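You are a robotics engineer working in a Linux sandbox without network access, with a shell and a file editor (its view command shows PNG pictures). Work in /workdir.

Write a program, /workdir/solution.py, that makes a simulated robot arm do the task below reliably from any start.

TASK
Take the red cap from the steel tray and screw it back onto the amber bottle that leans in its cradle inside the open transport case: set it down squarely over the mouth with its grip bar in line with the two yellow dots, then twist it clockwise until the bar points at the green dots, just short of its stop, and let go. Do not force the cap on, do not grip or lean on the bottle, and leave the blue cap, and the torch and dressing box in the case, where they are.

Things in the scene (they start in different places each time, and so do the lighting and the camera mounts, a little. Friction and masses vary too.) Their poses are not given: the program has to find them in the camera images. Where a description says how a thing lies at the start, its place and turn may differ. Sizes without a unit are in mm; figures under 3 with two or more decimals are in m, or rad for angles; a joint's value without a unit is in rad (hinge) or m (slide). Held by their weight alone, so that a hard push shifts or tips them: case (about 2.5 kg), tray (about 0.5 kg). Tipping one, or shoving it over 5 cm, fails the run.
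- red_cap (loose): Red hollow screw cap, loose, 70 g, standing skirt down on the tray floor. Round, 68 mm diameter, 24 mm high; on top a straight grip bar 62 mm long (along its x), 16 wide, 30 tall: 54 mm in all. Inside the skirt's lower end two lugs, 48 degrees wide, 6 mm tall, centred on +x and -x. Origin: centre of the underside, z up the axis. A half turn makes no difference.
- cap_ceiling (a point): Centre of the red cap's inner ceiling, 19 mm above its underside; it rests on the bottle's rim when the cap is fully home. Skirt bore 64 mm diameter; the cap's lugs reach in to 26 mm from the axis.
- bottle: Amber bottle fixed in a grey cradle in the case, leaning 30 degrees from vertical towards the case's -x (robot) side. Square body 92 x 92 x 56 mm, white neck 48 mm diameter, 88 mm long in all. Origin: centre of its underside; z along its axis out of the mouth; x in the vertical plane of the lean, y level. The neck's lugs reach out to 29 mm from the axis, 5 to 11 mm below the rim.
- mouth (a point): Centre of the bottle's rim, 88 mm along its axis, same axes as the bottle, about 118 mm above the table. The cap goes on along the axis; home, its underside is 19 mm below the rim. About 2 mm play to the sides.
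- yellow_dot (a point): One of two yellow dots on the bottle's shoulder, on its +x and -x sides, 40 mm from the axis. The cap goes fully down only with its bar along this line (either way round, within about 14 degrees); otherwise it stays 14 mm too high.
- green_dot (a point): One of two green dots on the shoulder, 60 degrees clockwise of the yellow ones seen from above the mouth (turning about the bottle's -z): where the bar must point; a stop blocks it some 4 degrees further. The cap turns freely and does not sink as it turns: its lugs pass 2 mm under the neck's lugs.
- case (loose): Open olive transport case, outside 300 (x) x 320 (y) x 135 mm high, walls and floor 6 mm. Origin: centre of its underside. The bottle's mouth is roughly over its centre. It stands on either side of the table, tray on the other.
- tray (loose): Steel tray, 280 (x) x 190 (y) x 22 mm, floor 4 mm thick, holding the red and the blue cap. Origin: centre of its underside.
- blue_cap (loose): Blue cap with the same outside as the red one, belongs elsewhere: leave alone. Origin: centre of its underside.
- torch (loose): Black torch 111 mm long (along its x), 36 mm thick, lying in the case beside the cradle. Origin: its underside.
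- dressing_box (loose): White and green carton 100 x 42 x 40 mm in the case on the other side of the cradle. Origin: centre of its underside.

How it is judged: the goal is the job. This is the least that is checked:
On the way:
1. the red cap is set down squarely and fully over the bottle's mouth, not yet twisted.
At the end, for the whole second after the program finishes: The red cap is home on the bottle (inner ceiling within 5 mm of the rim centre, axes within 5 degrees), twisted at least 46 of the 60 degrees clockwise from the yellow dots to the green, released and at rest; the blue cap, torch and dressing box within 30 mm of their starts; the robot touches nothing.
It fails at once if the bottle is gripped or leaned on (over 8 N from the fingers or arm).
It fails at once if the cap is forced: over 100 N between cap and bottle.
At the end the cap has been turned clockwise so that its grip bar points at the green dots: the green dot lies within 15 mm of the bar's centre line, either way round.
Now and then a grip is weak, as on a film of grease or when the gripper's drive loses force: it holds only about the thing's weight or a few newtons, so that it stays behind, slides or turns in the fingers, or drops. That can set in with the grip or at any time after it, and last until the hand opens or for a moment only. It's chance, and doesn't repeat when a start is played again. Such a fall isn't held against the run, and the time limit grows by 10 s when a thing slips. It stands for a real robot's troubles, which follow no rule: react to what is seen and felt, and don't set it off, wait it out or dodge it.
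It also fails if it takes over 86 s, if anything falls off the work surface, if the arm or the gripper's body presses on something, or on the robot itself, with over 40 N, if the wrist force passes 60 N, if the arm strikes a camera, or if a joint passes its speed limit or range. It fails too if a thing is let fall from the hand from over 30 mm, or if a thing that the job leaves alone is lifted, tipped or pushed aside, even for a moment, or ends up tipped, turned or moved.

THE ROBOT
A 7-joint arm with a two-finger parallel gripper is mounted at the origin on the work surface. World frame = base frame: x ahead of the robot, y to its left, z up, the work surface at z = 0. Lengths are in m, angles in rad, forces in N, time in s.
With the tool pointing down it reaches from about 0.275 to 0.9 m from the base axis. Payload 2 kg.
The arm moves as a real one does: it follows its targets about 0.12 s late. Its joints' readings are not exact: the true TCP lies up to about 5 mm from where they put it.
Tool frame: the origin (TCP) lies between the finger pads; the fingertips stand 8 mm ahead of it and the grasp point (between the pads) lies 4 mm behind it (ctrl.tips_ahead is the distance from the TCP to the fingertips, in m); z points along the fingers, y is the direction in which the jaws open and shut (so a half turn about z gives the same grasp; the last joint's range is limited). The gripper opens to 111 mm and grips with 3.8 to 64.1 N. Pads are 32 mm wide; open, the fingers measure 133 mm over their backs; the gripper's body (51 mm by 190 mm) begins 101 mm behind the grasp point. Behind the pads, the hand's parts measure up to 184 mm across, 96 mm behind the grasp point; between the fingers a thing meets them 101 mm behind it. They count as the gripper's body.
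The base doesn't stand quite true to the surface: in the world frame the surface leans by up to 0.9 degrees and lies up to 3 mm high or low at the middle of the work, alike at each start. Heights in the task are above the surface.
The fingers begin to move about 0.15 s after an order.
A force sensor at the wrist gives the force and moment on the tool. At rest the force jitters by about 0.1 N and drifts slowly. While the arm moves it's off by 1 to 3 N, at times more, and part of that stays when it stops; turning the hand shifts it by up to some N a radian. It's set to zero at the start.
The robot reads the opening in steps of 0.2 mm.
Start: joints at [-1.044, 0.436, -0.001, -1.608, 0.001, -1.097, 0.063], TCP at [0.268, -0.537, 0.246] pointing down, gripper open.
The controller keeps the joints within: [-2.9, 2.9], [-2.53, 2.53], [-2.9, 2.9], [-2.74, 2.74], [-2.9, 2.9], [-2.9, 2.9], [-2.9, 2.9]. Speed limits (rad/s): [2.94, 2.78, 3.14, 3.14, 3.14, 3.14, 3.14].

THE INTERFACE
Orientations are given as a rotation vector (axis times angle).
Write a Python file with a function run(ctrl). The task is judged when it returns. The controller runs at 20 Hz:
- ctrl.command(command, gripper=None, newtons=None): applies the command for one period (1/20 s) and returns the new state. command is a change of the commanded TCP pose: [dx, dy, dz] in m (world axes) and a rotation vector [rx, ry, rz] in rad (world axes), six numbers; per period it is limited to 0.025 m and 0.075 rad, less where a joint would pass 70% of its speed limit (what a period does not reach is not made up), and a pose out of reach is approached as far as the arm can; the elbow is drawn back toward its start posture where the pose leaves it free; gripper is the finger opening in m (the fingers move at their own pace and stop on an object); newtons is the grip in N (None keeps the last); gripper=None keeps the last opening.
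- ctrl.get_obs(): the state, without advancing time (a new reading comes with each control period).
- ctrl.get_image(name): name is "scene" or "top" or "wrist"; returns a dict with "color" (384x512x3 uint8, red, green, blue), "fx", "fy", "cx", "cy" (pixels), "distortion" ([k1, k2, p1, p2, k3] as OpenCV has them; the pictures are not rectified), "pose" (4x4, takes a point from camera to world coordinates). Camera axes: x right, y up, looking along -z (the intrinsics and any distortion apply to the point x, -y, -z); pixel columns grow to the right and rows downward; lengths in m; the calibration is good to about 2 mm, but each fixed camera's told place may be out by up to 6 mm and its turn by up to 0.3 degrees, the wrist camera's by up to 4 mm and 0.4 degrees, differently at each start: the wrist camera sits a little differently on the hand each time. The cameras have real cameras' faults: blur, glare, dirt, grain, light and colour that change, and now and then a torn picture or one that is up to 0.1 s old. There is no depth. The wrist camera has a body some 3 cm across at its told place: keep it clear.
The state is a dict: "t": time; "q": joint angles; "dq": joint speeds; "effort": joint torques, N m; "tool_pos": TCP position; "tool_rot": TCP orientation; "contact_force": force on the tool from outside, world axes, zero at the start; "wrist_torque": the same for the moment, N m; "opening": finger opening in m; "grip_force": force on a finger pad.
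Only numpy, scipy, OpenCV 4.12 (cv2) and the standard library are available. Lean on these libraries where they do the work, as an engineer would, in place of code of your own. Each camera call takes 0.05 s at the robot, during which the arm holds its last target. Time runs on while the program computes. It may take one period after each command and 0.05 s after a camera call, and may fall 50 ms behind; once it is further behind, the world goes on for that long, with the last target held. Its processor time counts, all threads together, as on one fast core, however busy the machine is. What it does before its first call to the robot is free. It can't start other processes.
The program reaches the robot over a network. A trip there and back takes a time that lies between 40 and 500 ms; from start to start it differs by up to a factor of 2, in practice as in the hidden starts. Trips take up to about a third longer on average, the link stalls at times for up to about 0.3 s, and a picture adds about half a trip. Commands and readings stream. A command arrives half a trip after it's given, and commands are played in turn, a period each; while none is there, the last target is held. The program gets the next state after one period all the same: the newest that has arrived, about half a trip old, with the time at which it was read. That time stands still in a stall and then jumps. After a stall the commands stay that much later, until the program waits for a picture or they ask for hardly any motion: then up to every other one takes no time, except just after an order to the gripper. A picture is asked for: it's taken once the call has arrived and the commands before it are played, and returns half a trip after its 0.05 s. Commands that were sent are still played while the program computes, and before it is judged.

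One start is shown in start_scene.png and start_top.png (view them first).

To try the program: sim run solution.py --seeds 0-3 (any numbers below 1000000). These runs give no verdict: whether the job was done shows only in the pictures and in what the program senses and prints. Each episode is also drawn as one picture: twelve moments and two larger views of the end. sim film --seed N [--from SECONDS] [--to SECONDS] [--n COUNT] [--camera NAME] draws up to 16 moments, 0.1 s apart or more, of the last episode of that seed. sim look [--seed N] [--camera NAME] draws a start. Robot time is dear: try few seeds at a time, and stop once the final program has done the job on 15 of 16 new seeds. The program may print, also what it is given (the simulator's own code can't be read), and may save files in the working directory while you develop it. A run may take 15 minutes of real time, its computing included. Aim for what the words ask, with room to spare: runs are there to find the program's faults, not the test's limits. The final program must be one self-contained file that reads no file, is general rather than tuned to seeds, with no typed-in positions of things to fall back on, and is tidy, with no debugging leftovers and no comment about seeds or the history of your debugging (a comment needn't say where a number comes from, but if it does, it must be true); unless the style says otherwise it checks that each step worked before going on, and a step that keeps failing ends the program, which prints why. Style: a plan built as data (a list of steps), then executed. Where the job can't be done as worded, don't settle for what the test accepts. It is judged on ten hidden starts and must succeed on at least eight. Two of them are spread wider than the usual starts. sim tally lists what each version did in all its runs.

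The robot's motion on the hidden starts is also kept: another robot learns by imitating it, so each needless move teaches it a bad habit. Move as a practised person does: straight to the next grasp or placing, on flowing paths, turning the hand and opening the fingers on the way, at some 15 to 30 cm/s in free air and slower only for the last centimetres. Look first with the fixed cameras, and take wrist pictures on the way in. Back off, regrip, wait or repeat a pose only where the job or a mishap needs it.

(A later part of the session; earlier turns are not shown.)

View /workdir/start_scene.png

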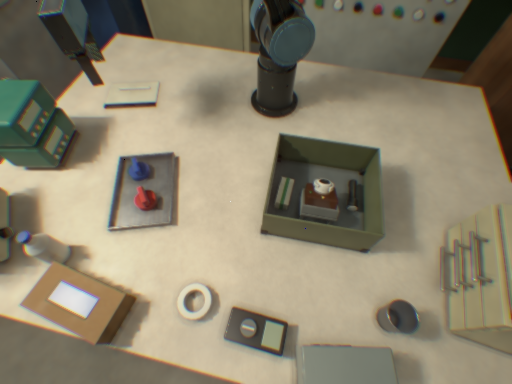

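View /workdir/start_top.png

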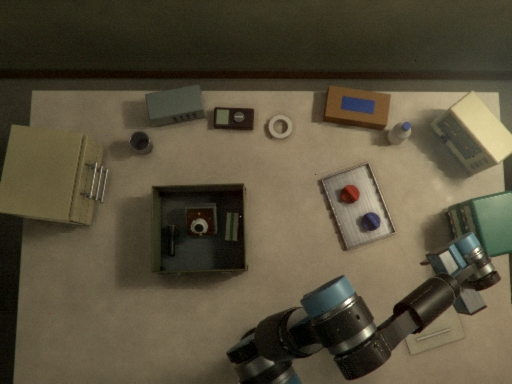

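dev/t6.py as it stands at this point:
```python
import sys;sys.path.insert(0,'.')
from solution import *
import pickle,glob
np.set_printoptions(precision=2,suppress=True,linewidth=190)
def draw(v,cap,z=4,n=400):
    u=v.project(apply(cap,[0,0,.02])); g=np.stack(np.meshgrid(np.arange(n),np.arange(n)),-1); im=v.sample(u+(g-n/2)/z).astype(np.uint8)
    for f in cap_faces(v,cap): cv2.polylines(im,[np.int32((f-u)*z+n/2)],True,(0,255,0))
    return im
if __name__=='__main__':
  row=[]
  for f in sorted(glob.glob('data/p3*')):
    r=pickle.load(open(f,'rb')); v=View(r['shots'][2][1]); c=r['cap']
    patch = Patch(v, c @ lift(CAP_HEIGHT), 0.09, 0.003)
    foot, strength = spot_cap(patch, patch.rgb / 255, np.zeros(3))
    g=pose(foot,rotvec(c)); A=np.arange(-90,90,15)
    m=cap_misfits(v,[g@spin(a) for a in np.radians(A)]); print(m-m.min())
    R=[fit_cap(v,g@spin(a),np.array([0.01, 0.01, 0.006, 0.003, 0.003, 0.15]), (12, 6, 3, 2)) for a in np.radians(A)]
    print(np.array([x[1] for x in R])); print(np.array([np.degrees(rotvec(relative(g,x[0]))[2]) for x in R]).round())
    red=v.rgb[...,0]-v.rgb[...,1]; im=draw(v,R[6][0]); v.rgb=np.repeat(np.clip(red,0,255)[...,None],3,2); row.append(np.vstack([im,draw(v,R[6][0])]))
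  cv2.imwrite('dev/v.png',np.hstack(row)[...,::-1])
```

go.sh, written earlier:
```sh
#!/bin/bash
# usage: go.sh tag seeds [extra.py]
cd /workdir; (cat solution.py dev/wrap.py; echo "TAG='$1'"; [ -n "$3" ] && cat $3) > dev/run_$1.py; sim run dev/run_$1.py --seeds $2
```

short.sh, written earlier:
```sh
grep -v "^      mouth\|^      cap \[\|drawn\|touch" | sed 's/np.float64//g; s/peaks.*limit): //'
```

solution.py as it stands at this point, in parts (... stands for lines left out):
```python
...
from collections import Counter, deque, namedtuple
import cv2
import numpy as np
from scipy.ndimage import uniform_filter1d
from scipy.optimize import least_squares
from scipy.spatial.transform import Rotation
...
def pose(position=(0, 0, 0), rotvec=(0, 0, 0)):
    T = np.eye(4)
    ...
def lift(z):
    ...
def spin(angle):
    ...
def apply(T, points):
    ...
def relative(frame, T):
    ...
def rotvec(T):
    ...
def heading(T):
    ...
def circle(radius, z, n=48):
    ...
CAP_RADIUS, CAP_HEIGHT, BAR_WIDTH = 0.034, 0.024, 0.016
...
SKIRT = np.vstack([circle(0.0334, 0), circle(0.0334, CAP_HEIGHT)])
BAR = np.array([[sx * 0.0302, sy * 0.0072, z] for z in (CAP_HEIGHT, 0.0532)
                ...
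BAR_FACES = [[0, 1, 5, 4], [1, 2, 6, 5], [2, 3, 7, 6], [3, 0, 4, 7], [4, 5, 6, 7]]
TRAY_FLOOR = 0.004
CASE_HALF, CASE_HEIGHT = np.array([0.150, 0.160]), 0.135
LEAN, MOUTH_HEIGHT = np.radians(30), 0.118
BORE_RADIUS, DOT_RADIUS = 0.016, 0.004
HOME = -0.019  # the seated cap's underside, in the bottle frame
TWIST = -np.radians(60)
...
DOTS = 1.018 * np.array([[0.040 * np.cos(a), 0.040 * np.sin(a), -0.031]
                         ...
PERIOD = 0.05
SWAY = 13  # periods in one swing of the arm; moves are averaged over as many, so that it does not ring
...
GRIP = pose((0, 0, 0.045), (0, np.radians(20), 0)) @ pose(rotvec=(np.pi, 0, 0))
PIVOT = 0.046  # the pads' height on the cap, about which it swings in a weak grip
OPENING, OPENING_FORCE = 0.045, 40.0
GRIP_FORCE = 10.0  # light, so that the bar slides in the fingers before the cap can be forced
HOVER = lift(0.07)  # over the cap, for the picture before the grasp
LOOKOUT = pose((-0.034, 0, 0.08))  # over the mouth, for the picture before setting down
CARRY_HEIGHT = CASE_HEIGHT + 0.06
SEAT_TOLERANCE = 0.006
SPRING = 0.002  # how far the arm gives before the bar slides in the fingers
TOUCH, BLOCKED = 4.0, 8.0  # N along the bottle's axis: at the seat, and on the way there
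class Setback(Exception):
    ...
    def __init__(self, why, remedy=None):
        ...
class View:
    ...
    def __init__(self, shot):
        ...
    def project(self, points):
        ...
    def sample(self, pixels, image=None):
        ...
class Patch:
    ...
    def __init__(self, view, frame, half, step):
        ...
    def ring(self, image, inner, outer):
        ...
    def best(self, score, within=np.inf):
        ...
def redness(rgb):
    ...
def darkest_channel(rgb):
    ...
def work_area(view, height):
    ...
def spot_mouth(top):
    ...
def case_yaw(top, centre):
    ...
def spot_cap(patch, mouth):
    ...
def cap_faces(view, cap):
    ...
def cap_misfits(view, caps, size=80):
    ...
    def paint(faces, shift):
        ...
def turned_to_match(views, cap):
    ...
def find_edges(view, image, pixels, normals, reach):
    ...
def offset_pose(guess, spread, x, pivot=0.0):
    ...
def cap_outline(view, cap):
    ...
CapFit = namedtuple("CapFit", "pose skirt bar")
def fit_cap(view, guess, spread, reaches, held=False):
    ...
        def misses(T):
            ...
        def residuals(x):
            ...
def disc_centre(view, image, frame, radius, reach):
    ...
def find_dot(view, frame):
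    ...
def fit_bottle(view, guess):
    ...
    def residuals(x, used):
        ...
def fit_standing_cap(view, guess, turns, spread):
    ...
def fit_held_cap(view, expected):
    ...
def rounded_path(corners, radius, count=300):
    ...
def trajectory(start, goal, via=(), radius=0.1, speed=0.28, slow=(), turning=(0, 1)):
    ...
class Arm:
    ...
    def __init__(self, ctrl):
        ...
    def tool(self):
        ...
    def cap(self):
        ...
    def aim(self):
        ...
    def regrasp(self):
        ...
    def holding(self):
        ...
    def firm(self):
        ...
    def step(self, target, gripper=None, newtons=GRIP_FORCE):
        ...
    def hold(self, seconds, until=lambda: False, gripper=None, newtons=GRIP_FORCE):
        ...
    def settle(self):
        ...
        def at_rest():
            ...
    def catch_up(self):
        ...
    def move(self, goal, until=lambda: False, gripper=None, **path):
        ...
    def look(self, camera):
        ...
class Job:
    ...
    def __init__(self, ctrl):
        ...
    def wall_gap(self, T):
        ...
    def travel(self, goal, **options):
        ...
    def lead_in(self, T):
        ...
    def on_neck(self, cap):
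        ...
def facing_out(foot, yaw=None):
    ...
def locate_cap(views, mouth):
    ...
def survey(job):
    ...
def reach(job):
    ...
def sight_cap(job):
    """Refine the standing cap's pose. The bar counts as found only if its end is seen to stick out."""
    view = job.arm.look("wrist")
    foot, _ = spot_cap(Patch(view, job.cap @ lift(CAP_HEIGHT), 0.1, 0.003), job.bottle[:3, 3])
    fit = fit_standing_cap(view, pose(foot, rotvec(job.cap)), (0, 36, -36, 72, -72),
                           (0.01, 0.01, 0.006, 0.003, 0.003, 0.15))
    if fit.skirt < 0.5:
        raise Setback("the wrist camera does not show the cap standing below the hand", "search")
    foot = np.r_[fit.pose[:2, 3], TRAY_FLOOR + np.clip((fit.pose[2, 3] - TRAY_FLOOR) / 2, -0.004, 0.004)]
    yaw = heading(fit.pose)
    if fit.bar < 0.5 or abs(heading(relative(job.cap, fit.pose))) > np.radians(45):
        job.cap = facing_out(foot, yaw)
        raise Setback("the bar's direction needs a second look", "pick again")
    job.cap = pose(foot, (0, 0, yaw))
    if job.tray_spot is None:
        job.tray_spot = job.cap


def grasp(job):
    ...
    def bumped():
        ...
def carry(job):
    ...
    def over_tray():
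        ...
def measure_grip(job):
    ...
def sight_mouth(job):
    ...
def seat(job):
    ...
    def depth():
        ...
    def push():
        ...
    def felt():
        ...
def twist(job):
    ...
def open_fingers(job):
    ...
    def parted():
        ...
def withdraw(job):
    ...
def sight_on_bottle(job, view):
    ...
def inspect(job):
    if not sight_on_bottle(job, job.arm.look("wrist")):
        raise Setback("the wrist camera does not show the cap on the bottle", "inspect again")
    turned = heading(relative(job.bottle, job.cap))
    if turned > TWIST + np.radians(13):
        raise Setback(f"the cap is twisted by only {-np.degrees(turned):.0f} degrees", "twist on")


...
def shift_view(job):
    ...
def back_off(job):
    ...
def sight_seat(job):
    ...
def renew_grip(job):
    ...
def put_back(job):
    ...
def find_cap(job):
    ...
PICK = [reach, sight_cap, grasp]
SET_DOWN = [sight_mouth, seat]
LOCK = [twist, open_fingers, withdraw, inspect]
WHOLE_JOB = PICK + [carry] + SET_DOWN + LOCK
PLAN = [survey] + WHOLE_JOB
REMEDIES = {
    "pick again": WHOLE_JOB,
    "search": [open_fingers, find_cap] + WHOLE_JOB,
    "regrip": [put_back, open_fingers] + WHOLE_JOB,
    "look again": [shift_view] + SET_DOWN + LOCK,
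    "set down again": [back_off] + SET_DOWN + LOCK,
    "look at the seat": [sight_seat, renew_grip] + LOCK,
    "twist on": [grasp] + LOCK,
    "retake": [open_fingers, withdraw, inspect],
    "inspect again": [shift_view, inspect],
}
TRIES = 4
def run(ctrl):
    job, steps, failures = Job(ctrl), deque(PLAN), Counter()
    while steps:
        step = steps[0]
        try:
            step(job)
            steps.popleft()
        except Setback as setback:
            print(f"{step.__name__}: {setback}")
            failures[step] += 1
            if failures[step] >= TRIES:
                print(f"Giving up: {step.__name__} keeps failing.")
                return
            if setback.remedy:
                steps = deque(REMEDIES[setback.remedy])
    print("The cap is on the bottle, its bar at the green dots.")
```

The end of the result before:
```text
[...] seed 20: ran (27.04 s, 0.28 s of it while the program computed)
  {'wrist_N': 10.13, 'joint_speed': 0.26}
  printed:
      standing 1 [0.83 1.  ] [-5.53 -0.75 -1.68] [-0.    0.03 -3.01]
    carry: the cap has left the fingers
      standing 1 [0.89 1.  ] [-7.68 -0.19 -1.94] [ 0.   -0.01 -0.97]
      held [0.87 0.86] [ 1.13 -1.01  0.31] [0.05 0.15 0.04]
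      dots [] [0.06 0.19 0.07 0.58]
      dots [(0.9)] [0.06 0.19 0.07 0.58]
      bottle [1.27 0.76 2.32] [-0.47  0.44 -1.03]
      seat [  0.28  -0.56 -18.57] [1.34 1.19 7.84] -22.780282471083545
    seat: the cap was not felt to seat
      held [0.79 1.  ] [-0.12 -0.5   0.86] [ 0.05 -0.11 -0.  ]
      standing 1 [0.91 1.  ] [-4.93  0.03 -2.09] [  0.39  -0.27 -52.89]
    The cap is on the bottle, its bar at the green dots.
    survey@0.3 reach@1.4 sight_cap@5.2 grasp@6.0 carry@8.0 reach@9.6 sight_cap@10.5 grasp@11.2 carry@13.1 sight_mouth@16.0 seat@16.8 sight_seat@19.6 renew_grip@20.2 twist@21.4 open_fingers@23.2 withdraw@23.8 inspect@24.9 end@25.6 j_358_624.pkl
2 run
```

```bash
cd /workdir; cat > dev/x_t3.py <<'E'
_c=Counter(); _m=dict(n=None)
def before(name,job):
    _c[name]+=1
    if name=='carry' and _c[name]==1: _m['spot']=job.tray_spot; job.tray_spot=pose((9,9,0))
    if name=='find_cap': job.tray_spot=_m['spot']
def inject(s,a,g,n):
    if s.step=='carry' and _c['carry']==1:
        if s.n==5: return a,0.0185,n
        if s.n==11: return a,0.0,n
    if s.step=='seat' and _c['seat']==1:
        if _m['n'] is None and relative(s.job.bottle,s.job.arm.aim())[2,3]<0.002: _m['n']=s.n; return a,0.0185,n
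        if _m['n'] and s.n==_m['n']+5: return a,0.0,n
    return a,g,n
E
dev/go.sh k 21-22 dev/x_t3.py | bash dev/short.sh
cat > dev/t14.py <<'E'
import sys;sys.path.insert(0,'dev')
from t6 import *
L=pickle.load(open('dev/lay.pkl','rb'))
ds=[pickle.load(open(f,'rb')) for f in ['dev/p0_317200.pkl']+sorted(glob.glob('data/fix*'))]
shots=[d['top'] for d in ds]
for i in range(13,50):
    s=dict(shots[0]); s['color']=cv2.imread('pics/look_%d.png'%i)[...,::-1]; shots.append(s)
R=[]
for s,(n,y,c) in zip(shots,L):
    v=View(s); m,a=spot_mouth(v); p,b=spot_cap(work_area(v,.028),m); R.append((np.linalg.norm(m-n)*1e3,np.linalg.norm((p-c)[:2])*1e3,np.degrees(case_yaw(v,m)-y),a*100,b))
print(np.min(R,0),np.max(R,0))
E
python3 dev/t14.py
```

```text
seed 21: ran (43.45 s, 0.59 s of it while the program computed)
  {'wrist_N': 19.04, 'joint_speed': 0.22}
  printed:
      standing 1 [0.83 1.  ] [-0.97 -0.32  1.06] [0.08 0.01 2.  ]
    carry: the cap has left the fingers
      standing 1 [0.95 1.  ] [-1.47 -0.75  0.2 ] [0.07 0.05 1.8 ]
      held [0.9 1. ] [-1.76 -0.54 -1.47] [-0.18  0.13 -0.02]
      dots [(2.0)] [0.06 0.08 0.1  0.1 ]
      bottle [ -3.07 -12.63   2.6 ] [-0.42 -1.04 -0.6 ]
      seat [ 1.7   0.11 -8.85] [ 4.06  0.26 11.81] -17.13429842710082
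    seat: the cap stopped short of its seat
      held [0.86 1.  ] [-8.14 -0.87 -5.8 ] [-0.19 -0.38 -0.03]
      swung [0.76 1.  ] [-11.17  -0.78  -4.89] [-0.07 11.73 -0.03]
    sight_mouth: the cap has shifted in the fingers
      standing 1 [0.92 1.  ] [-3.11  1.14  0.27] [ 0.07  0.01 -0.67]
      held [0.91 1.  ] [-1.57 -0.58 -1.18] [-0.22  0.06 -0.06]
      dots [(0.5)] [0.07 0.1  0.1  0.14]
      bottle [0.13 0.1  0.24] [ 0.01 -0.18  0.03]
      seat [  0.74  -0.3  -18.92] [1.09 0.92 6.99] -22.912880230132632
      standing 1 [0.87 0.86] [-5.42 -1.34 -0.3 ] [  0.58  -0.17 -56.68]
    The cap is on the bottle, its bar at the green dots.
    survey@0.3 reach@1.5 sight_cap@3.9 grasp@4.5 carry@6.5 open_fingers@9.1 find_cap@9.7 reach@10.8 sight_cap@12.4 grasp@13.0 carry@15.0 sight_mouth@17.8 seat@18.5 back_off@20.6 sight_mouth@22.2 put_back@23.1 open_fingers@27.3 reach@27.8 sight_cap@28.8 grasp@29.5 carry@31.4 sight_mouth@34.1 seat@34.9 twist@37.8 open_fingers@39.6 withdraw@40.2 inspect@41.3 end@42.0 k_324_701.pkl
seed 22: ran (32.35 s, 0.56 s of it while the program computed)
  {'wrist_N': 20.16, 'joint_speed': 0.24}
  printed:
      standing 1 [1. 1.] [-2.7  -0.13 -4.45] [-0.04 -0.   -5.32]
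    carry: the cap has left the fingers
      standing 1 [1. 1.] [-3.67 -0.45 -4.46] [-0.04  0.02 -3.88]
      held [0.94 1.  ] [-1.11 -1.25 -3.32] [-0.34 -0.07  0.01]
      dots [(1.8)] [0.08 0.12 0.11 0.16]
      bottle [-1.32 -5.98 -0.96] [-0.4  -1.03  0.2 ]
      seat [ 0.92 -0.59 -8.32] [ 6.18  1.98 15.9 ] -17.00495419323214
    seat: the cap stopped short of its seat
      held [0.92 1.  ] [-6.91 -0.68 -7.5 ] [-0.12 -0.36 -0.  ]
      swung [0.85 1.  ] [-8.6  -0.67 -7.22] [0.03 5.79 0.06]
      dots [(0.1)] [0.08 0.1  0.1  0.14]
      bottle [ 0.09 -0.01  0.01] [ 0.02 -0.03 -0.02]
      seat [  0.83  -0.11 -18.25] [-0.33  1.17  4.22] -22.205239129438752
      standing 1 [0.9  0.95] [-4.99  1.48  0.28] [  0.82   0.38 -57.5 ]
    The cap is on the bottle, its bar at the green dots.
    survey@0.3 reach@1.4 sight_cap@5.3 grasp@6.1 carry@8.1 open_fingers@10.2 find_cap@10.8 reach@11.8 sight_cap@13.4 grasp@14.1 carry@15.9 sight_mouth@18.7 seat@19.4 back_off@21.5 sight_mouth@23.1 seat@24.0 twist@26.8 open_fingers@28.7 withdraw@29.2 inspect@30.2 end@30.9 k_605_692.pkl
2 run
[ 0.    0.   -0.25  2.35  0.19] [ 4.24  3.61  0.17 15.78  0.61]
```

```bash
cd /workdir; cp solution.py dev/solution_debug.py; sed -i '/#D$/d' solution.py; python3 - <<'E'
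exec(open('dev/ed.py').read())
rep('''    job.cap = pose(foot, (0, 0, yaw))
    if job.tray_spot''','''    job.cap = pose(foot, (0, 0, yaw))
    if job.tray_spot''')
rep('''degrees", "twist on")
''','''degrees", "twist on")
    print(f"The cap is seen on the bottle, twisted by about {-np.degrees(turned):.0f} degrees.")
''')
rep('''    print("The cap is on the bottle, its bar at the green dots.")\n''','')
save()
E
sed -n '1,120p;395,900p' solution.py; awk 'length>110' solution.py; python3 -m pyflakes solution.py 2>&1 | head
```

```text
"""Take the red cap from the tray and lock it onto the leaning bottle.

The fixed cameras find the cap and the bottle. One wrist picture refines the grasp. A second
shows the held cap and the mouth together, so that the errors of the camera's mount and of
the joints largely cancel. The cap is then set down by feel, twisted, let go and inspected.

Poses are 4x4 matrices. The "bottle" frame has the bottle's axes and its origin at the mouth.
Motions are planned for the cap's frame; `grip` is the pose of the tool in that frame.
"""
from collections import Counter, deque, namedtuple

import cv2
import numpy as np
from scipy.ndimage import uniform_filter1d
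from scipy.optimize import least_squares
from scipy.spatial.transform import Rotation

cv2.setNumThreads(1)


# ---------------------------------------------------------------- geometry

def pose(position=(0, 0, 0), rotvec=(0, 0, 0)):
    T = np.eye(4)
    T[:3, :3] = cv2.Rodrigues(np.array(rotvec, float))[0]
    T[:3, 3] = position
    return T


def lift(z):
    return pose((0, 0, z))


def spin(angle):
    return pose(rotvec=(0, 0, angle))


def apply(T, points):
    return np.asarray(points) @ T[:3, :3].T + T[:3, 3]


def relative(frame, T):
    return np.linalg.inv(frame) @ T


def rotvec(T):
    return Rotation.from_matrix(T[:3, :3]).as_rotvec()


def heading(T):
    return np.arctan2(T[1, 0], T[0, 0])


def circle(radius, z, n=48):
    a = np.arange(n) * 2 * np.pi / n
    return np.stack([radius * np.cos(a), radius * np.sin(a), np.full(n, z)], -1)


# ---------------------------------------------------------------- the things

CAP_RADIUS, CAP_HEIGHT, BAR_WIDTH = 0.034, 0.024, 0.016
# The cap as the cameras see it: its rounded edges put the outline just inside its nominal size.
SKIRT = np.vstack([circle(0.0334, 0), circle(0.0334, CAP_HEIGHT)])
BAR = np.array([[sx * 0.0302, sy * 0.0072, z] for z in (CAP_HEIGHT, 0.0532)
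                for sx, sy in ((1, 1), (-1, 1), (-1, -1), (1, -1))])
BAR_FACES = [[0, 1, 5, 4], [1, 2, 6, 5], [2, 3, 7, 6], [3, 0, 4, 7], [4, 5, 6, 7]]
TRAY_FLOOR = 0.004

CASE_HALF, CASE_HEIGHT = np.array([0.150, 0.160]), 0.135
LEAN, MOUTH_HEIGHT = np.radians(30), 0.118
BORE_RADIUS, DOT_RADIUS = 0.016, 0.004
HOME = -0.019  # the seated cap's underside, in the bottle frame
TWIST = -np.radians(60)
# The upper yellow dot and both green ones (the neck hides the lower yellow dot). The factor
# makes the range seen by the wrist camera agree with the depth at which the cap is felt to seat.
DOTS = 1.018 * np.array([[0.040 * np.cos(a), 0.040 * np.sin(a), -0.031]
                         for a in (0, TWIST, TWIST + np.pi)])

# ---------------------------------------------------------------- the way of working

PERIOD = 0.05
SWAY = 13  # periods in one swing of the arm; moves are averaged over as many, so that it does not ring
# The hand is pitched on the bar. Over the bottle it then stands nearly upright, which keeps
# the wrist away from its singularity, and the wrist camera sees the mouth past the cap.
GRIP = pose((0, 0, 0.045), (0, np.radians(20), 0)) @ pose(rotvec=(np.pi, 0, 0))
PIVOT = 0.046  # the pads' height on the cap, about which it swings in a weak grip
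OPENING, OPENING_FORCE = 0.045, 40.0
GRIP_FORCE = 10.0  # light, so that the bar slides in the fingers before the cap can be forced
HOVER = lift(0.07)  # over the cap, for the picture before the grasp
LOOKOUT = pose((-0.034, 0, 0.08))  # over the mouth, for the picture before setting down
CARRY_HEIGHT = CASE_HEIGHT + 0.06
SEAT_TOLERANCE = 0.006
SPRING = 0.002  # how far the arm gives before the bar slides in the fingers
TOUCH, BLOCKED = 4.0, 8.0  # N along the bottle's axis: at the seat, and on the way there


class Setback(Exception):
    """A step did not work. `remedy` is a key of REMEDIES; without one the step is tried again."""

    def __init__(self, why, remedy=None):
        super().__init__(why)
        self.remedy = remedy


# ---------------------------------------------------------------- seeing

class View:
    """One picture with its calibration."""

    def __init__(self, shot):
        self.rgb = shot["color"].astype(np.float32)
        self.focal = np.array([shot["fx"], shot["fy"]])
        self.centre = np.array([shot["cx"], shot["cy"]])
        self.distortion = np.asarray(shot["distortion"], float)
        self.pose = np.asarray(shot["pose"]) @ np.diag([1.0, -1.0, -1.0, 1.0])
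        self.eye = self.pose[:3, 3]

    def project(self, points):
        """Pixels of world points (as cv2.projectPoints, without the cost of its Jacobian)."""
        p = (points - self.eye) @ self.pose[:3, :3]
    fit = max(fits, key=lambda f: f.skirt + f.bar)
    return fit


def fit_held_cap(view, expected):
    """The pose of the cap in the fingers, between which it may have slid or swung.

    The outline tells little of a swing as such; it shows as a shift of the skirt along the bar.
    """
    steady = np.array([0.006, 0.003, 0.006, 0.008, 0.008, 0.008])
    swinging = np.array([0.001, 0.003, 0.008, 0.008, 0.200, 0.008])
    fit = fit_cap(view, expected, steady, (10, 5, 2, 1.5), held=True)
    if fit.skirt > 0.6 and abs(relative(expected, fit.pose)[0, 3]) < 0.005:
        return fit
    fits = []
    for swing, slide in ((0, 0), (0, -0.012), (0, 0.008), (15, -0.005), (30, -0.005), (-15, -0.005)):
        guess = offset_pose(expected, 1.0, np.array([0, 0, slide, 0, np.radians(swing), 0]), PIVOT)
        fits.append(fit_cap(view, guess, swinging, (10, 5, 2, 1.5), held=True))
    fit = max(fits, key=lambda f: f.skirt + f.bar / 4)
    return fit


# ---------------------------------------------------------------- moving

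def rounded_path(corners, radius, count=300):
    """Evenly spaced points along a polyline with rounded corners, and its length."""
    corners = np.asarray(corners, float)
    u = np.linspace(0, 1, 60)[:, None]
    pieces = [corners[:1]]
    for i in range(1, len(corners) - 1):
        ends = []
        for j in (i - 1, i + 1):
            leg = corners[j] - corners[i]
            share = 1.0 if j in (0, len(corners) - 1) else 0.5
            ends.append(corners[i] + leg * min(share, radius / (np.linalg.norm(leg) + 1e-9)))
        pieces.append((1 - u) ** 2 * ends[0] + 2 * u * (1 - u) * corners[i] + u ** 2 * ends[1])
    points = np.vstack(pieces + [corners[-1:]])
    run_up = np.r_[0, np.cumsum(np.linalg.norm(np.diff(points, axis=0), axis=1))]
    even = np.linspace(0, run_up[-1], count)
    return np.stack([np.interp(even, run_up, axis) for axis in points.T], -1), run_up[-1]


def trajectory(start, goal, via=(), radius=0.1, speed=0.28, slow=(), turning=(0, 1)):
    """Positions and turns (rotation vectors from the start), a row per period, of a smooth move.

    `slow` lists (distance, speed) limits for the last stretch; `turning` is the part of the
    way over which the orientation changes.
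    """
    points, length = rounded_path([start[:3, 3], *via, goal[:3, 3]], radius)
    turn = rotvec(goal @ np.linalg.inv(start))
    sweep = heading(goal) - heading(start)
    if abs(sweep) > np.pi / 2 and sweep * turn[2] < 0:  # the short way round would wind up the last joint
        turn *= 1 - 2 * np.pi / np.linalg.norm(turn)
    angle = np.linalg.norm(turn)
    u, du = np.linspace(0, 1, len(points), retstep=True)
    part = np.clip((u - turning[0]) / (turning[1] - turning[0]), 0, 1)
    turned = 0.5 * part + 0.5 * part * part * (3 - 2 * part)
    limit = np.full_like(u, speed)
    for distance, last_speed in slow:
        limit[(1 - u) * length < distance] = last_speed
    bend = np.linalg.norm(np.gradient(np.gradient(points, du, axis=0), du, axis=0), axis=1)
    rate = 1 / np.max([length / limit + 0.01, angle * np.gradient(turned, du) / 1.1, np.sqrt(bend / 0.8)], 0)
    gain = 2 * du / max(length / 2.0, angle / 8.0, 0.002)
    rate[[0, -1]] = 0
    for i in range(1, len(u)):
        rate[i] = min(rate[i], np.sqrt(rate[i - 1] ** 2 + gain))
    for i in range(len(u) - 2, -1, -1):
        rate[i] = min(rate[i], np.sqrt(rate[i + 1] ** 2 + gain))
    times = np.r_[0, np.cumsum(2 * du / (rate[1:] + rate[:-1]))]
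    ticks = np.arange(1 - SWAY // 2, times[-1] / PERIOD + SWAY // 2 + 1) * PERIOD
    progress = uniform_filter1d(np.interp(ticks, times, u), SWAY, mode="nearest")
    rows = np.c_[points, turned[:, None] * turn]
    return np.stack([np.interp(progress, u, column) for column in rows.T], -1)


class Arm:
    """Streams poses to the robot and keeps track of its target."""

    def __init__(self, ctrl):
        self.ctrl = ctrl
        camera = View(ctrl.get_image("wrist")).pose
        self.state = ctrl.get_obs()
        self.target = self.tool()
        self.tool_in_camera = relative(camera, self.tool())
        self.grip = GRIP

    def tool(self):
        return pose(self.state["tool_pos"], self.state["tool_rot"])

    def cap(self):
        """Where the held cap is, by the newest reading."""
        return self.tool() @ np.linalg.inv(self.grip)

    def aim(self):
        """Where the held cap has been told to go."""
        return self.target @ np.linalg.inv(self.grip)

    def regrasp(self):
        """Forget how the cap sat in the fingers, but not where the middle of the jaws was seen."""
        self.grip = pose((0, self.grip[1, 3], 0)) @ GRIP

    def holding(self):
        return -0.004 < self.state["opening"] - BAR_WIDTH < 0.008

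    def firm(self):
        return self.state["grip_force"] > GRIP_FORCE / 2

    def step(self, target, gripper=None, newtons=GRIP_FORCE):
        change = np.r_[target[:3, 3] - self.target[:3, 3], rotvec(target @ np.linalg.inv(self.target))]
        self.state = self.ctrl.command(change, gripper, newtons)
        self.target = target

    def hold(self, seconds, until=lambda: False, gripper=None, newtons=GRIP_FORCE):
        """Stand still for a time, or until a condition is met; says whether it was."""
        for _ in range(round(seconds / PERIOD)):
            self.step(self.target, gripper, newtons)
            gripper = None
            if until():
                return True
        return False

    def settle(self):
        """Wait for the readings, which come late, to show the arm at rest."""
        start, recent = self.state["t"], {}

        def at_rest():
            now = self.state["t"]
            recent[now] = self.state["tool_pos"]
            places = [place for t, place in recent.items() if t > now - 0.18]
            return now > start + 0.7 and len(places) > 2 and np.ptp(places, axis=0).max() < 0.0004

        self.hold(1.5, at_rest)

    def catch_up(self):
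        """At rest: start afresh from the arm's real pose if the controller has cut a move short."""
        gap = relative(self.target, self.tool())
        if np.linalg.norm(gap[:3, 3]) > 0.006 or np.linalg.norm(rotvec(gap)) > 0.02:
            self.settle()
            self.target = self.tool()

    def move(self, goal, until=lambda: False, gripper=None, **path):
        """Take the cap's frame to a goal; brakes and returns True if the condition is met first."""
        start = self.aim()
        rows = trajectory(start, goal, **path)
        facing = pose(rotvec=rotvec(start)) @ self.grip
        index, pace, stopped = -1.0, 1.0, False
        while index < len(rows) - 1 and pace > 0.05:
            index = min(index + pace, len(rows) - 1)
            row = np.array([np.interp(index, np.arange(len(rows)), column) for column in rows.T])
            before = self.target
            self.step(pose(row[:3], row[3:]) @ facing, gripper)
            gripper = None
            stopped = stopped or until()
            if stopped:
                speed = np.linalg.norm(self.target[:3, 3] - before[:3, 3]) / PERIOD
                pace *= min(0.7, 1 - 0.06 / max(speed, 0.06))
        return stopped

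    def look(self, camera):
        if camera == "wrist":
            self.hold(0.2)
        view = View(self.ctrl.get_image(camera))
        self.state = self.ctrl.get_obs()
        self.catch_up()
        return view


# ---------------------------------------------------------------- the steps

class Job:
    """The arm, and the poses of the things as far as they are known."""

    def __init__(self, ctrl):
        self.arm = Arm(ctrl)
        self.cap = self.case = self.bottle = None
        self.tray_spot = None  # where the cap stood at first

    def wall_gap(self, T):
        """How far a place is outside the case, seen from above; negative inside."""
        return np.max(np.abs(relative(self.case, T)[:2, 3]) - CASE_HALF)

    def travel(self, goal, **options):
        """Go to a pose in one arc that clears the walls of the case."""
        start = self.arm.aim()
        far = np.linalg.norm(goal[:2, 3] - start[:2, 3]) > 0.04
        low = [T for T in (start, goal) if far and T[2, 3] < CARRY_HEIGHT - 0.04]
        radius = min([0.18] + [max(2 * self.wall_gap(T) - 0.08, 0.04) for T in low])
        via = [np.r_[T[:2, 3], CARRY_HEIGHT] for T in low]
        turning = (0.15 if low and low[0] is start else 0, 0.9)
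        return self.arm.move(goal, via=via, radius=radius, turning=turning, **options)

    def lead_in(self, T):
        """A waypoint on a pose's axis, if the hand is coming from well above it."""
        return [apply(T, (0, 0, 0.035))] if relative(T, self.arm.aim())[2, 3] > 0.05 else []

    def on_neck(self, cap):
        """Whether a cap with this pose is down over the bottle's neck."""
        offset = relative(self.bottle, cap)[:3, 3]
        return np.hypot(*offset[:2]) < 0.012 and abs(offset[2] - HOME) < 0.008


def facing_out(foot, yaw=None):
    """A standing cap's pose; of the two alike, the one that puts the wrist camera outboard."""
    outward = 0.5 * np.arctan2(foot[1], foot[0])
    turn = 0 if yaw is None else (yaw - outward + np.pi / 2) % np.pi - np.pi / 2
    return pose(foot, (0, 0, outward + turn))


def locate_cap(views, mouth):
    """The standing cap's rough pose, from the fixed cameras."""
    found = []
    for view in views:
        found.append(spot_cap(work_area(view, TRAY_FLOOR + CAP_HEIGHT), mouth))
        if found[-1][1] > 0.25:
            break
    foot, strength = max(found, key=lambda spot: spot[1])
    if strength < 0.1:
        raise Setback("the fixed cameras do not show the red cap")
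    return turned_to_match(views, facing_out(foot))


def survey(job):
    top, scene = job.arm.look("top"), job.arm.look("scene")
    mouth, strength = spot_mouth(top)
    if strength < 0.008:
        raise Setback("the top camera does not show the bottle's mouth")
    job.case = pose(mouth, (0, 0, case_yaw(top, mouth)))
    job.bottle = job.case @ pose(rotvec=(0, -LEAN, 0))
    job.cap = locate_cap([top, scene], mouth)


def reach(job):
    job.arm.regrasp()
    job.travel(job.cap @ HOVER, gripper=OPENING)


def sight_cap(job):
    """Refine the standing cap's pose. The bar counts as found only if its end is seen to stick out."""
    view = job.arm.look("wrist")
    foot, _ = spot_cap(Patch(view, job.cap @ lift(CAP_HEIGHT), 0.1, 0.003), job.bottle[:3, 3])
    fit = fit_standing_cap(view, pose(foot, rotvec(job.cap)), (0, 36, -36, 72, -72),
                           (0.01, 0.01, 0.006, 0.003, 0.003, 0.15))
    if fit.skirt < 0.5:
        raise Setback("the wrist camera does not show the cap standing below the hand", "search")
    foot = np.r_[fit.pose[:2, 3], TRAY_FLOOR + np.clip((fit.pose[2, 3] - TRAY_FLOOR) / 2, -0.004, 0.004)]
    yaw = heading(fit.pose)
    if fit.bar < 0.5 or abs(heading(relative(job.cap, fit.pose))) > np.radians(45):
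        job.cap = facing_out(foot, yaw)
        raise Setback("the bar's direction needs a second look", "pick again")
    job.cap = pose(foot, (0, 0, yaw))
    if job.tray_spot is None:
        job.tray_spot = job.cap


def grasp(job):
    arm = job.arm
    rest, remedy = arm.state["contact_force"], "retake" if job.on_neck(job.cap) else "pick again"

    def bumped():
        return np.linalg.norm(arm.state["contact_force"] - rest) > 12

    if arm.move(job.cap, until=bumped, via=job.lead_in(job.cap), radius=0.03, speed=0.15,
                slow=[(0.012, 0.06)], turning=(0, 0.6)):
        raise Setback("the fingers met something on the way down", remedy)
    if not arm.hold(2.0, gripper=0.0, until=lambda: arm.firm() and arm.holding()):
        raise Setback("the fingers have no firm hold of the bar", remedy)


def carry(job):
    arm = job.arm

    def over_tray():
        return np.linalg.norm(arm.cap()[:2, 3] - job.tray_spot[:2, 3]) < 0.03

    if job.travel(job.bottle @ LOOKOUT, until=lambda: not arm.holding() or (over_tray() and not arm.firm())):
        remedy = "pick again" if over_tray() else "search"
        arm.settle()
        if arm.holding():
            raise Setback("the grip is weak", "regrip")
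        raise Setback("the cap has left the fingers", remedy)


def measure_grip(job):
    """Take a wrist picture and learn from it how the cap sits in the fingers."""
    arm = job.arm
    view = arm.look("wrist")
    if not arm.holding():
        raise Setback("the cap has left the fingers", "search")
    tool = view.pose @ arm.tool_in_camera
    fit = fit_held_cap(view, tool @ np.linalg.inv(GRIP))
    if fit.skirt < 0.55:
        raise Setback("the wrist camera does not show the cap in the fingers", "look again")
    arm.grip = relative(fit.pose, tool)
    return view


def sight_mouth(job):
    """Measure the held cap and the bottle in one picture."""
    view = measure_grip(job)
    shift = GRIP @ np.linalg.inv(job.arm.grip)
    if abs(rotvec(shift)[1]) > np.radians(10) or shift[2, 3] < -0.012:
        raise Setback("the cap has shifted in the fingers", "regrip")
    bottle = fit_bottle(view, job.bottle)
    if bottle is None:
        raise Setback("the wrist camera does not show the mouth and its dots", "look again")
    job.bottle, job.cap = bottle, bottle @ lift(HOME)


def seat(job):
    """Go down the bottle's axis until the cap is felt to rest on the rim."""
    arm = job.arm
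    rest = arm.state["contact_force"]

    def depth():
        return relative(job.bottle, arm.cap())[2, 3]

    def push():
        return (arm.state["contact_force"] - rest) @ job.bottle[:3, 2]

    def felt():
        return push() > (TOUCH if depth() < HOME + SEAT_TOLERANCE / 2 else BLOCKED) or not arm.holding()

    if not arm.move(job.cap @ lift(-0.005), until=felt, via=job.lead_in(job.bottle), radius=0.025,
                    speed=0.12, slow=[(0.033, 0.028), (0.009, 0.009)], turning=(0, 0.5)):
        arm.hold(1.0, until=felt)
    if not arm.holding():
        raise Setback("the cap has left the fingers", "search")
    if depth() > HOME + SEAT_TOLERANCE:
        raise Setback("the cap stopped short of its seat", "set down again")
    seated = push() > TOUCH and arm.firm()
    # The readings come late, so the hand has gone on a little: take the pressure off again.
    arm.step(job.bottle @ lift(min(depth(), relative(job.bottle, arm.aim())[2, 3] + SPRING)) @ arm.grip)
    if not seated:
        raise Setback("the cap was not felt to seat", "look at the seat")


def twist(job):
    arm = job.arm
    goal = job.bottle @ lift(relative(job.bottle, arm.aim())[2, 3]) @ spin(TWIST)
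    arm.move(goal)
    if not arm.hold(1.5, until=lambda: abs(heading(relative(goal, arm.cap()))) < np.radians(2)):
        arm.catch_up()
        raise Setback("the hand did not turn all the way")
    job.cap = goal


def open_fingers(job):
    """Open the fingers, with more force if they stick."""
    arm = job.arm

    def parted():
        return arm.state["opening"] > BAR_WIDTH + 0.008

    if not (arm.hold(1.0, parted, OPENING) or arm.hold(2.0, parted, OPENING, OPENING_FORCE)):
        raise Setback("the fingers do not open")
    arm.regrasp()


def withdraw(job):
    job.arm.move(job.cap @ HOVER, speed=0.18)


def sight_on_bottle(job, view):
    """Look for the cap on the bottle's neck; says whether it is there, and notes its pose."""
    turned = np.degrees(heading(relative(job.bottle, job.cap)))
    turns = sorted((0, -20, -40, -60), key=lambda turn: abs(turn - turned))
    fit = fit_standing_cap(view, job.bottle @ lift(HOME), turns, (0.004, 0.004, 0.004, 0.01, 0.01, 0.15))
    if fit.skirt < 0.45 or fit.bar < 0.4 or not job.on_neck(fit.pose):
        return False
    seen = relative(job.bottle, fit.pose)
    job.cap = job.bottle @ pose((*seen[:2, 3], HOME), (0, 0, heading(seen)))
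    return True


def inspect(job):
    if not sight_on_bottle(job, job.arm.look("wrist")):
        raise Setback("the wrist camera does not show the cap on the bottle", "inspect again")
    turned = heading(relative(job.bottle, job.cap))
    if turned > TWIST + np.radians(13):
        raise Setback(f"the cap is twisted by only {-np.degrees(turned):.0f} degrees", "twist on")
    print(f"The cap is seen on the bottle, twisted by about {-np.degrees(turned):.0f} degrees.")


# ---------------------------------------------------------------- steps for mishaps

def shift_view(job):
    """Move a little, to get past glare or dirt on the lens."""
    job.arm.move(job.arm.aim() @ pose((-0.01, 0, 0.015)))


def back_off(job):
    job.arm.move(job.bottle @ LOOKOUT, via=[apply(job.bottle, (0, 0, 0.03))], radius=0.02, speed=0.12)


def sight_seat(job):
    """When the seat was not felt, see whether the cap is down all the same."""
    try:
        measure_grip(job)
    except Setback as setback:
        raise Setback(str(setback), "set down again" if job.arm.holding() else "search") from None
    if not job.on_neck(job.arm.cap()):
        raise Setback("the cap is not down over the neck", "set down again")


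def renew_grip(job):
    """With the cap safe on the neck, open and close the fingers if their grip is weak."""
    arm = job.arm
    if not arm.firm():
        arm.hold(1.0, gripper=BAR_WIDTH + 0.01, until=lambda: not arm.holding())
        if not arm.hold(2.0, gripper=0.0, until=lambda: arm.firm() and arm.holding()):
            raise Setback("the fingers have no firm hold of the bar")


def put_back(job):
    """Stand the cap on the tray, to take it afresh."""
    arm = job.arm
    job.cap = job.tray_spot
    if job.travel(job.cap @ lift(0.008), until=lambda: not arm.holding(), slow=[(0.035, 0.04)]):
        raise Setback("the cap has left the fingers", "search")
    arm.settle()


def find_cap(job):
    """Look for a cap that has got away: on the bottle first, then wherever it may have fallen."""
    arm = job.arm
    lost_at = arm.cap()
    if np.linalg.norm(lost_at[:3, 3] - job.bottle[:3, 3]) < 0.12:
        arm.move(job.bottle @ lift(HOME) @ HOVER, speed=0.15)
        if sight_on_bottle(job, arm.look("wrist")):
            raise Setback("the cap is on the bottle's neck", "twist on")
    job.cap = locate_cap([arm.look("top"), arm.look("scene")], job.bottle[:3, 3])
    if job.wall_gap(job.cap) < 0.09:
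        raise Setback("the cap has fallen in or against the case, where the hand cannot take it")


# ---------------------------------------------------------------- the plan

PICK = [reach, sight_cap, grasp]
SET_DOWN = [sight_mouth, seat]
LOCK = [twist, open_fingers, withdraw, inspect]
WHOLE_JOB = PICK + [carry] + SET_DOWN + LOCK
PLAN = [survey] + WHOLE_JOB
REMEDIES = {
    "pick again": WHOLE_JOB,
    "search": [open_fingers, find_cap] + WHOLE_JOB,
    "regrip": [put_back, open_fingers] + WHOLE_JOB,
    "look again": [shift_view] + SET_DOWN + LOCK,
    "set down again": [back_off] + SET_DOWN + LOCK,
    "look at the seat": [sight_seat, renew_grip] + LOCK,
    "twist on": [grasp] + LOCK,
    "retake": [open_fingers, withdraw, inspect],
    "inspect again": [shift_view, inspect],
}
TRIES = 4


def run(ctrl):
    job, steps, failures = Job(ctrl), deque(PLAN), Counter()
    while steps:
        step = steps[0]
        try:
            step(job)
            steps.popleft()
        except Setback as setback:
            print(f"{step.__name__}: {setback}")
            failures[step] += 1
            if failures[step] >= TRIES:
                print(f"Giving up: {step.__name__} keeps failing.")
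                return
            if setback.remedy:
                steps = deque(REMEDIES[setback.remedy])
```

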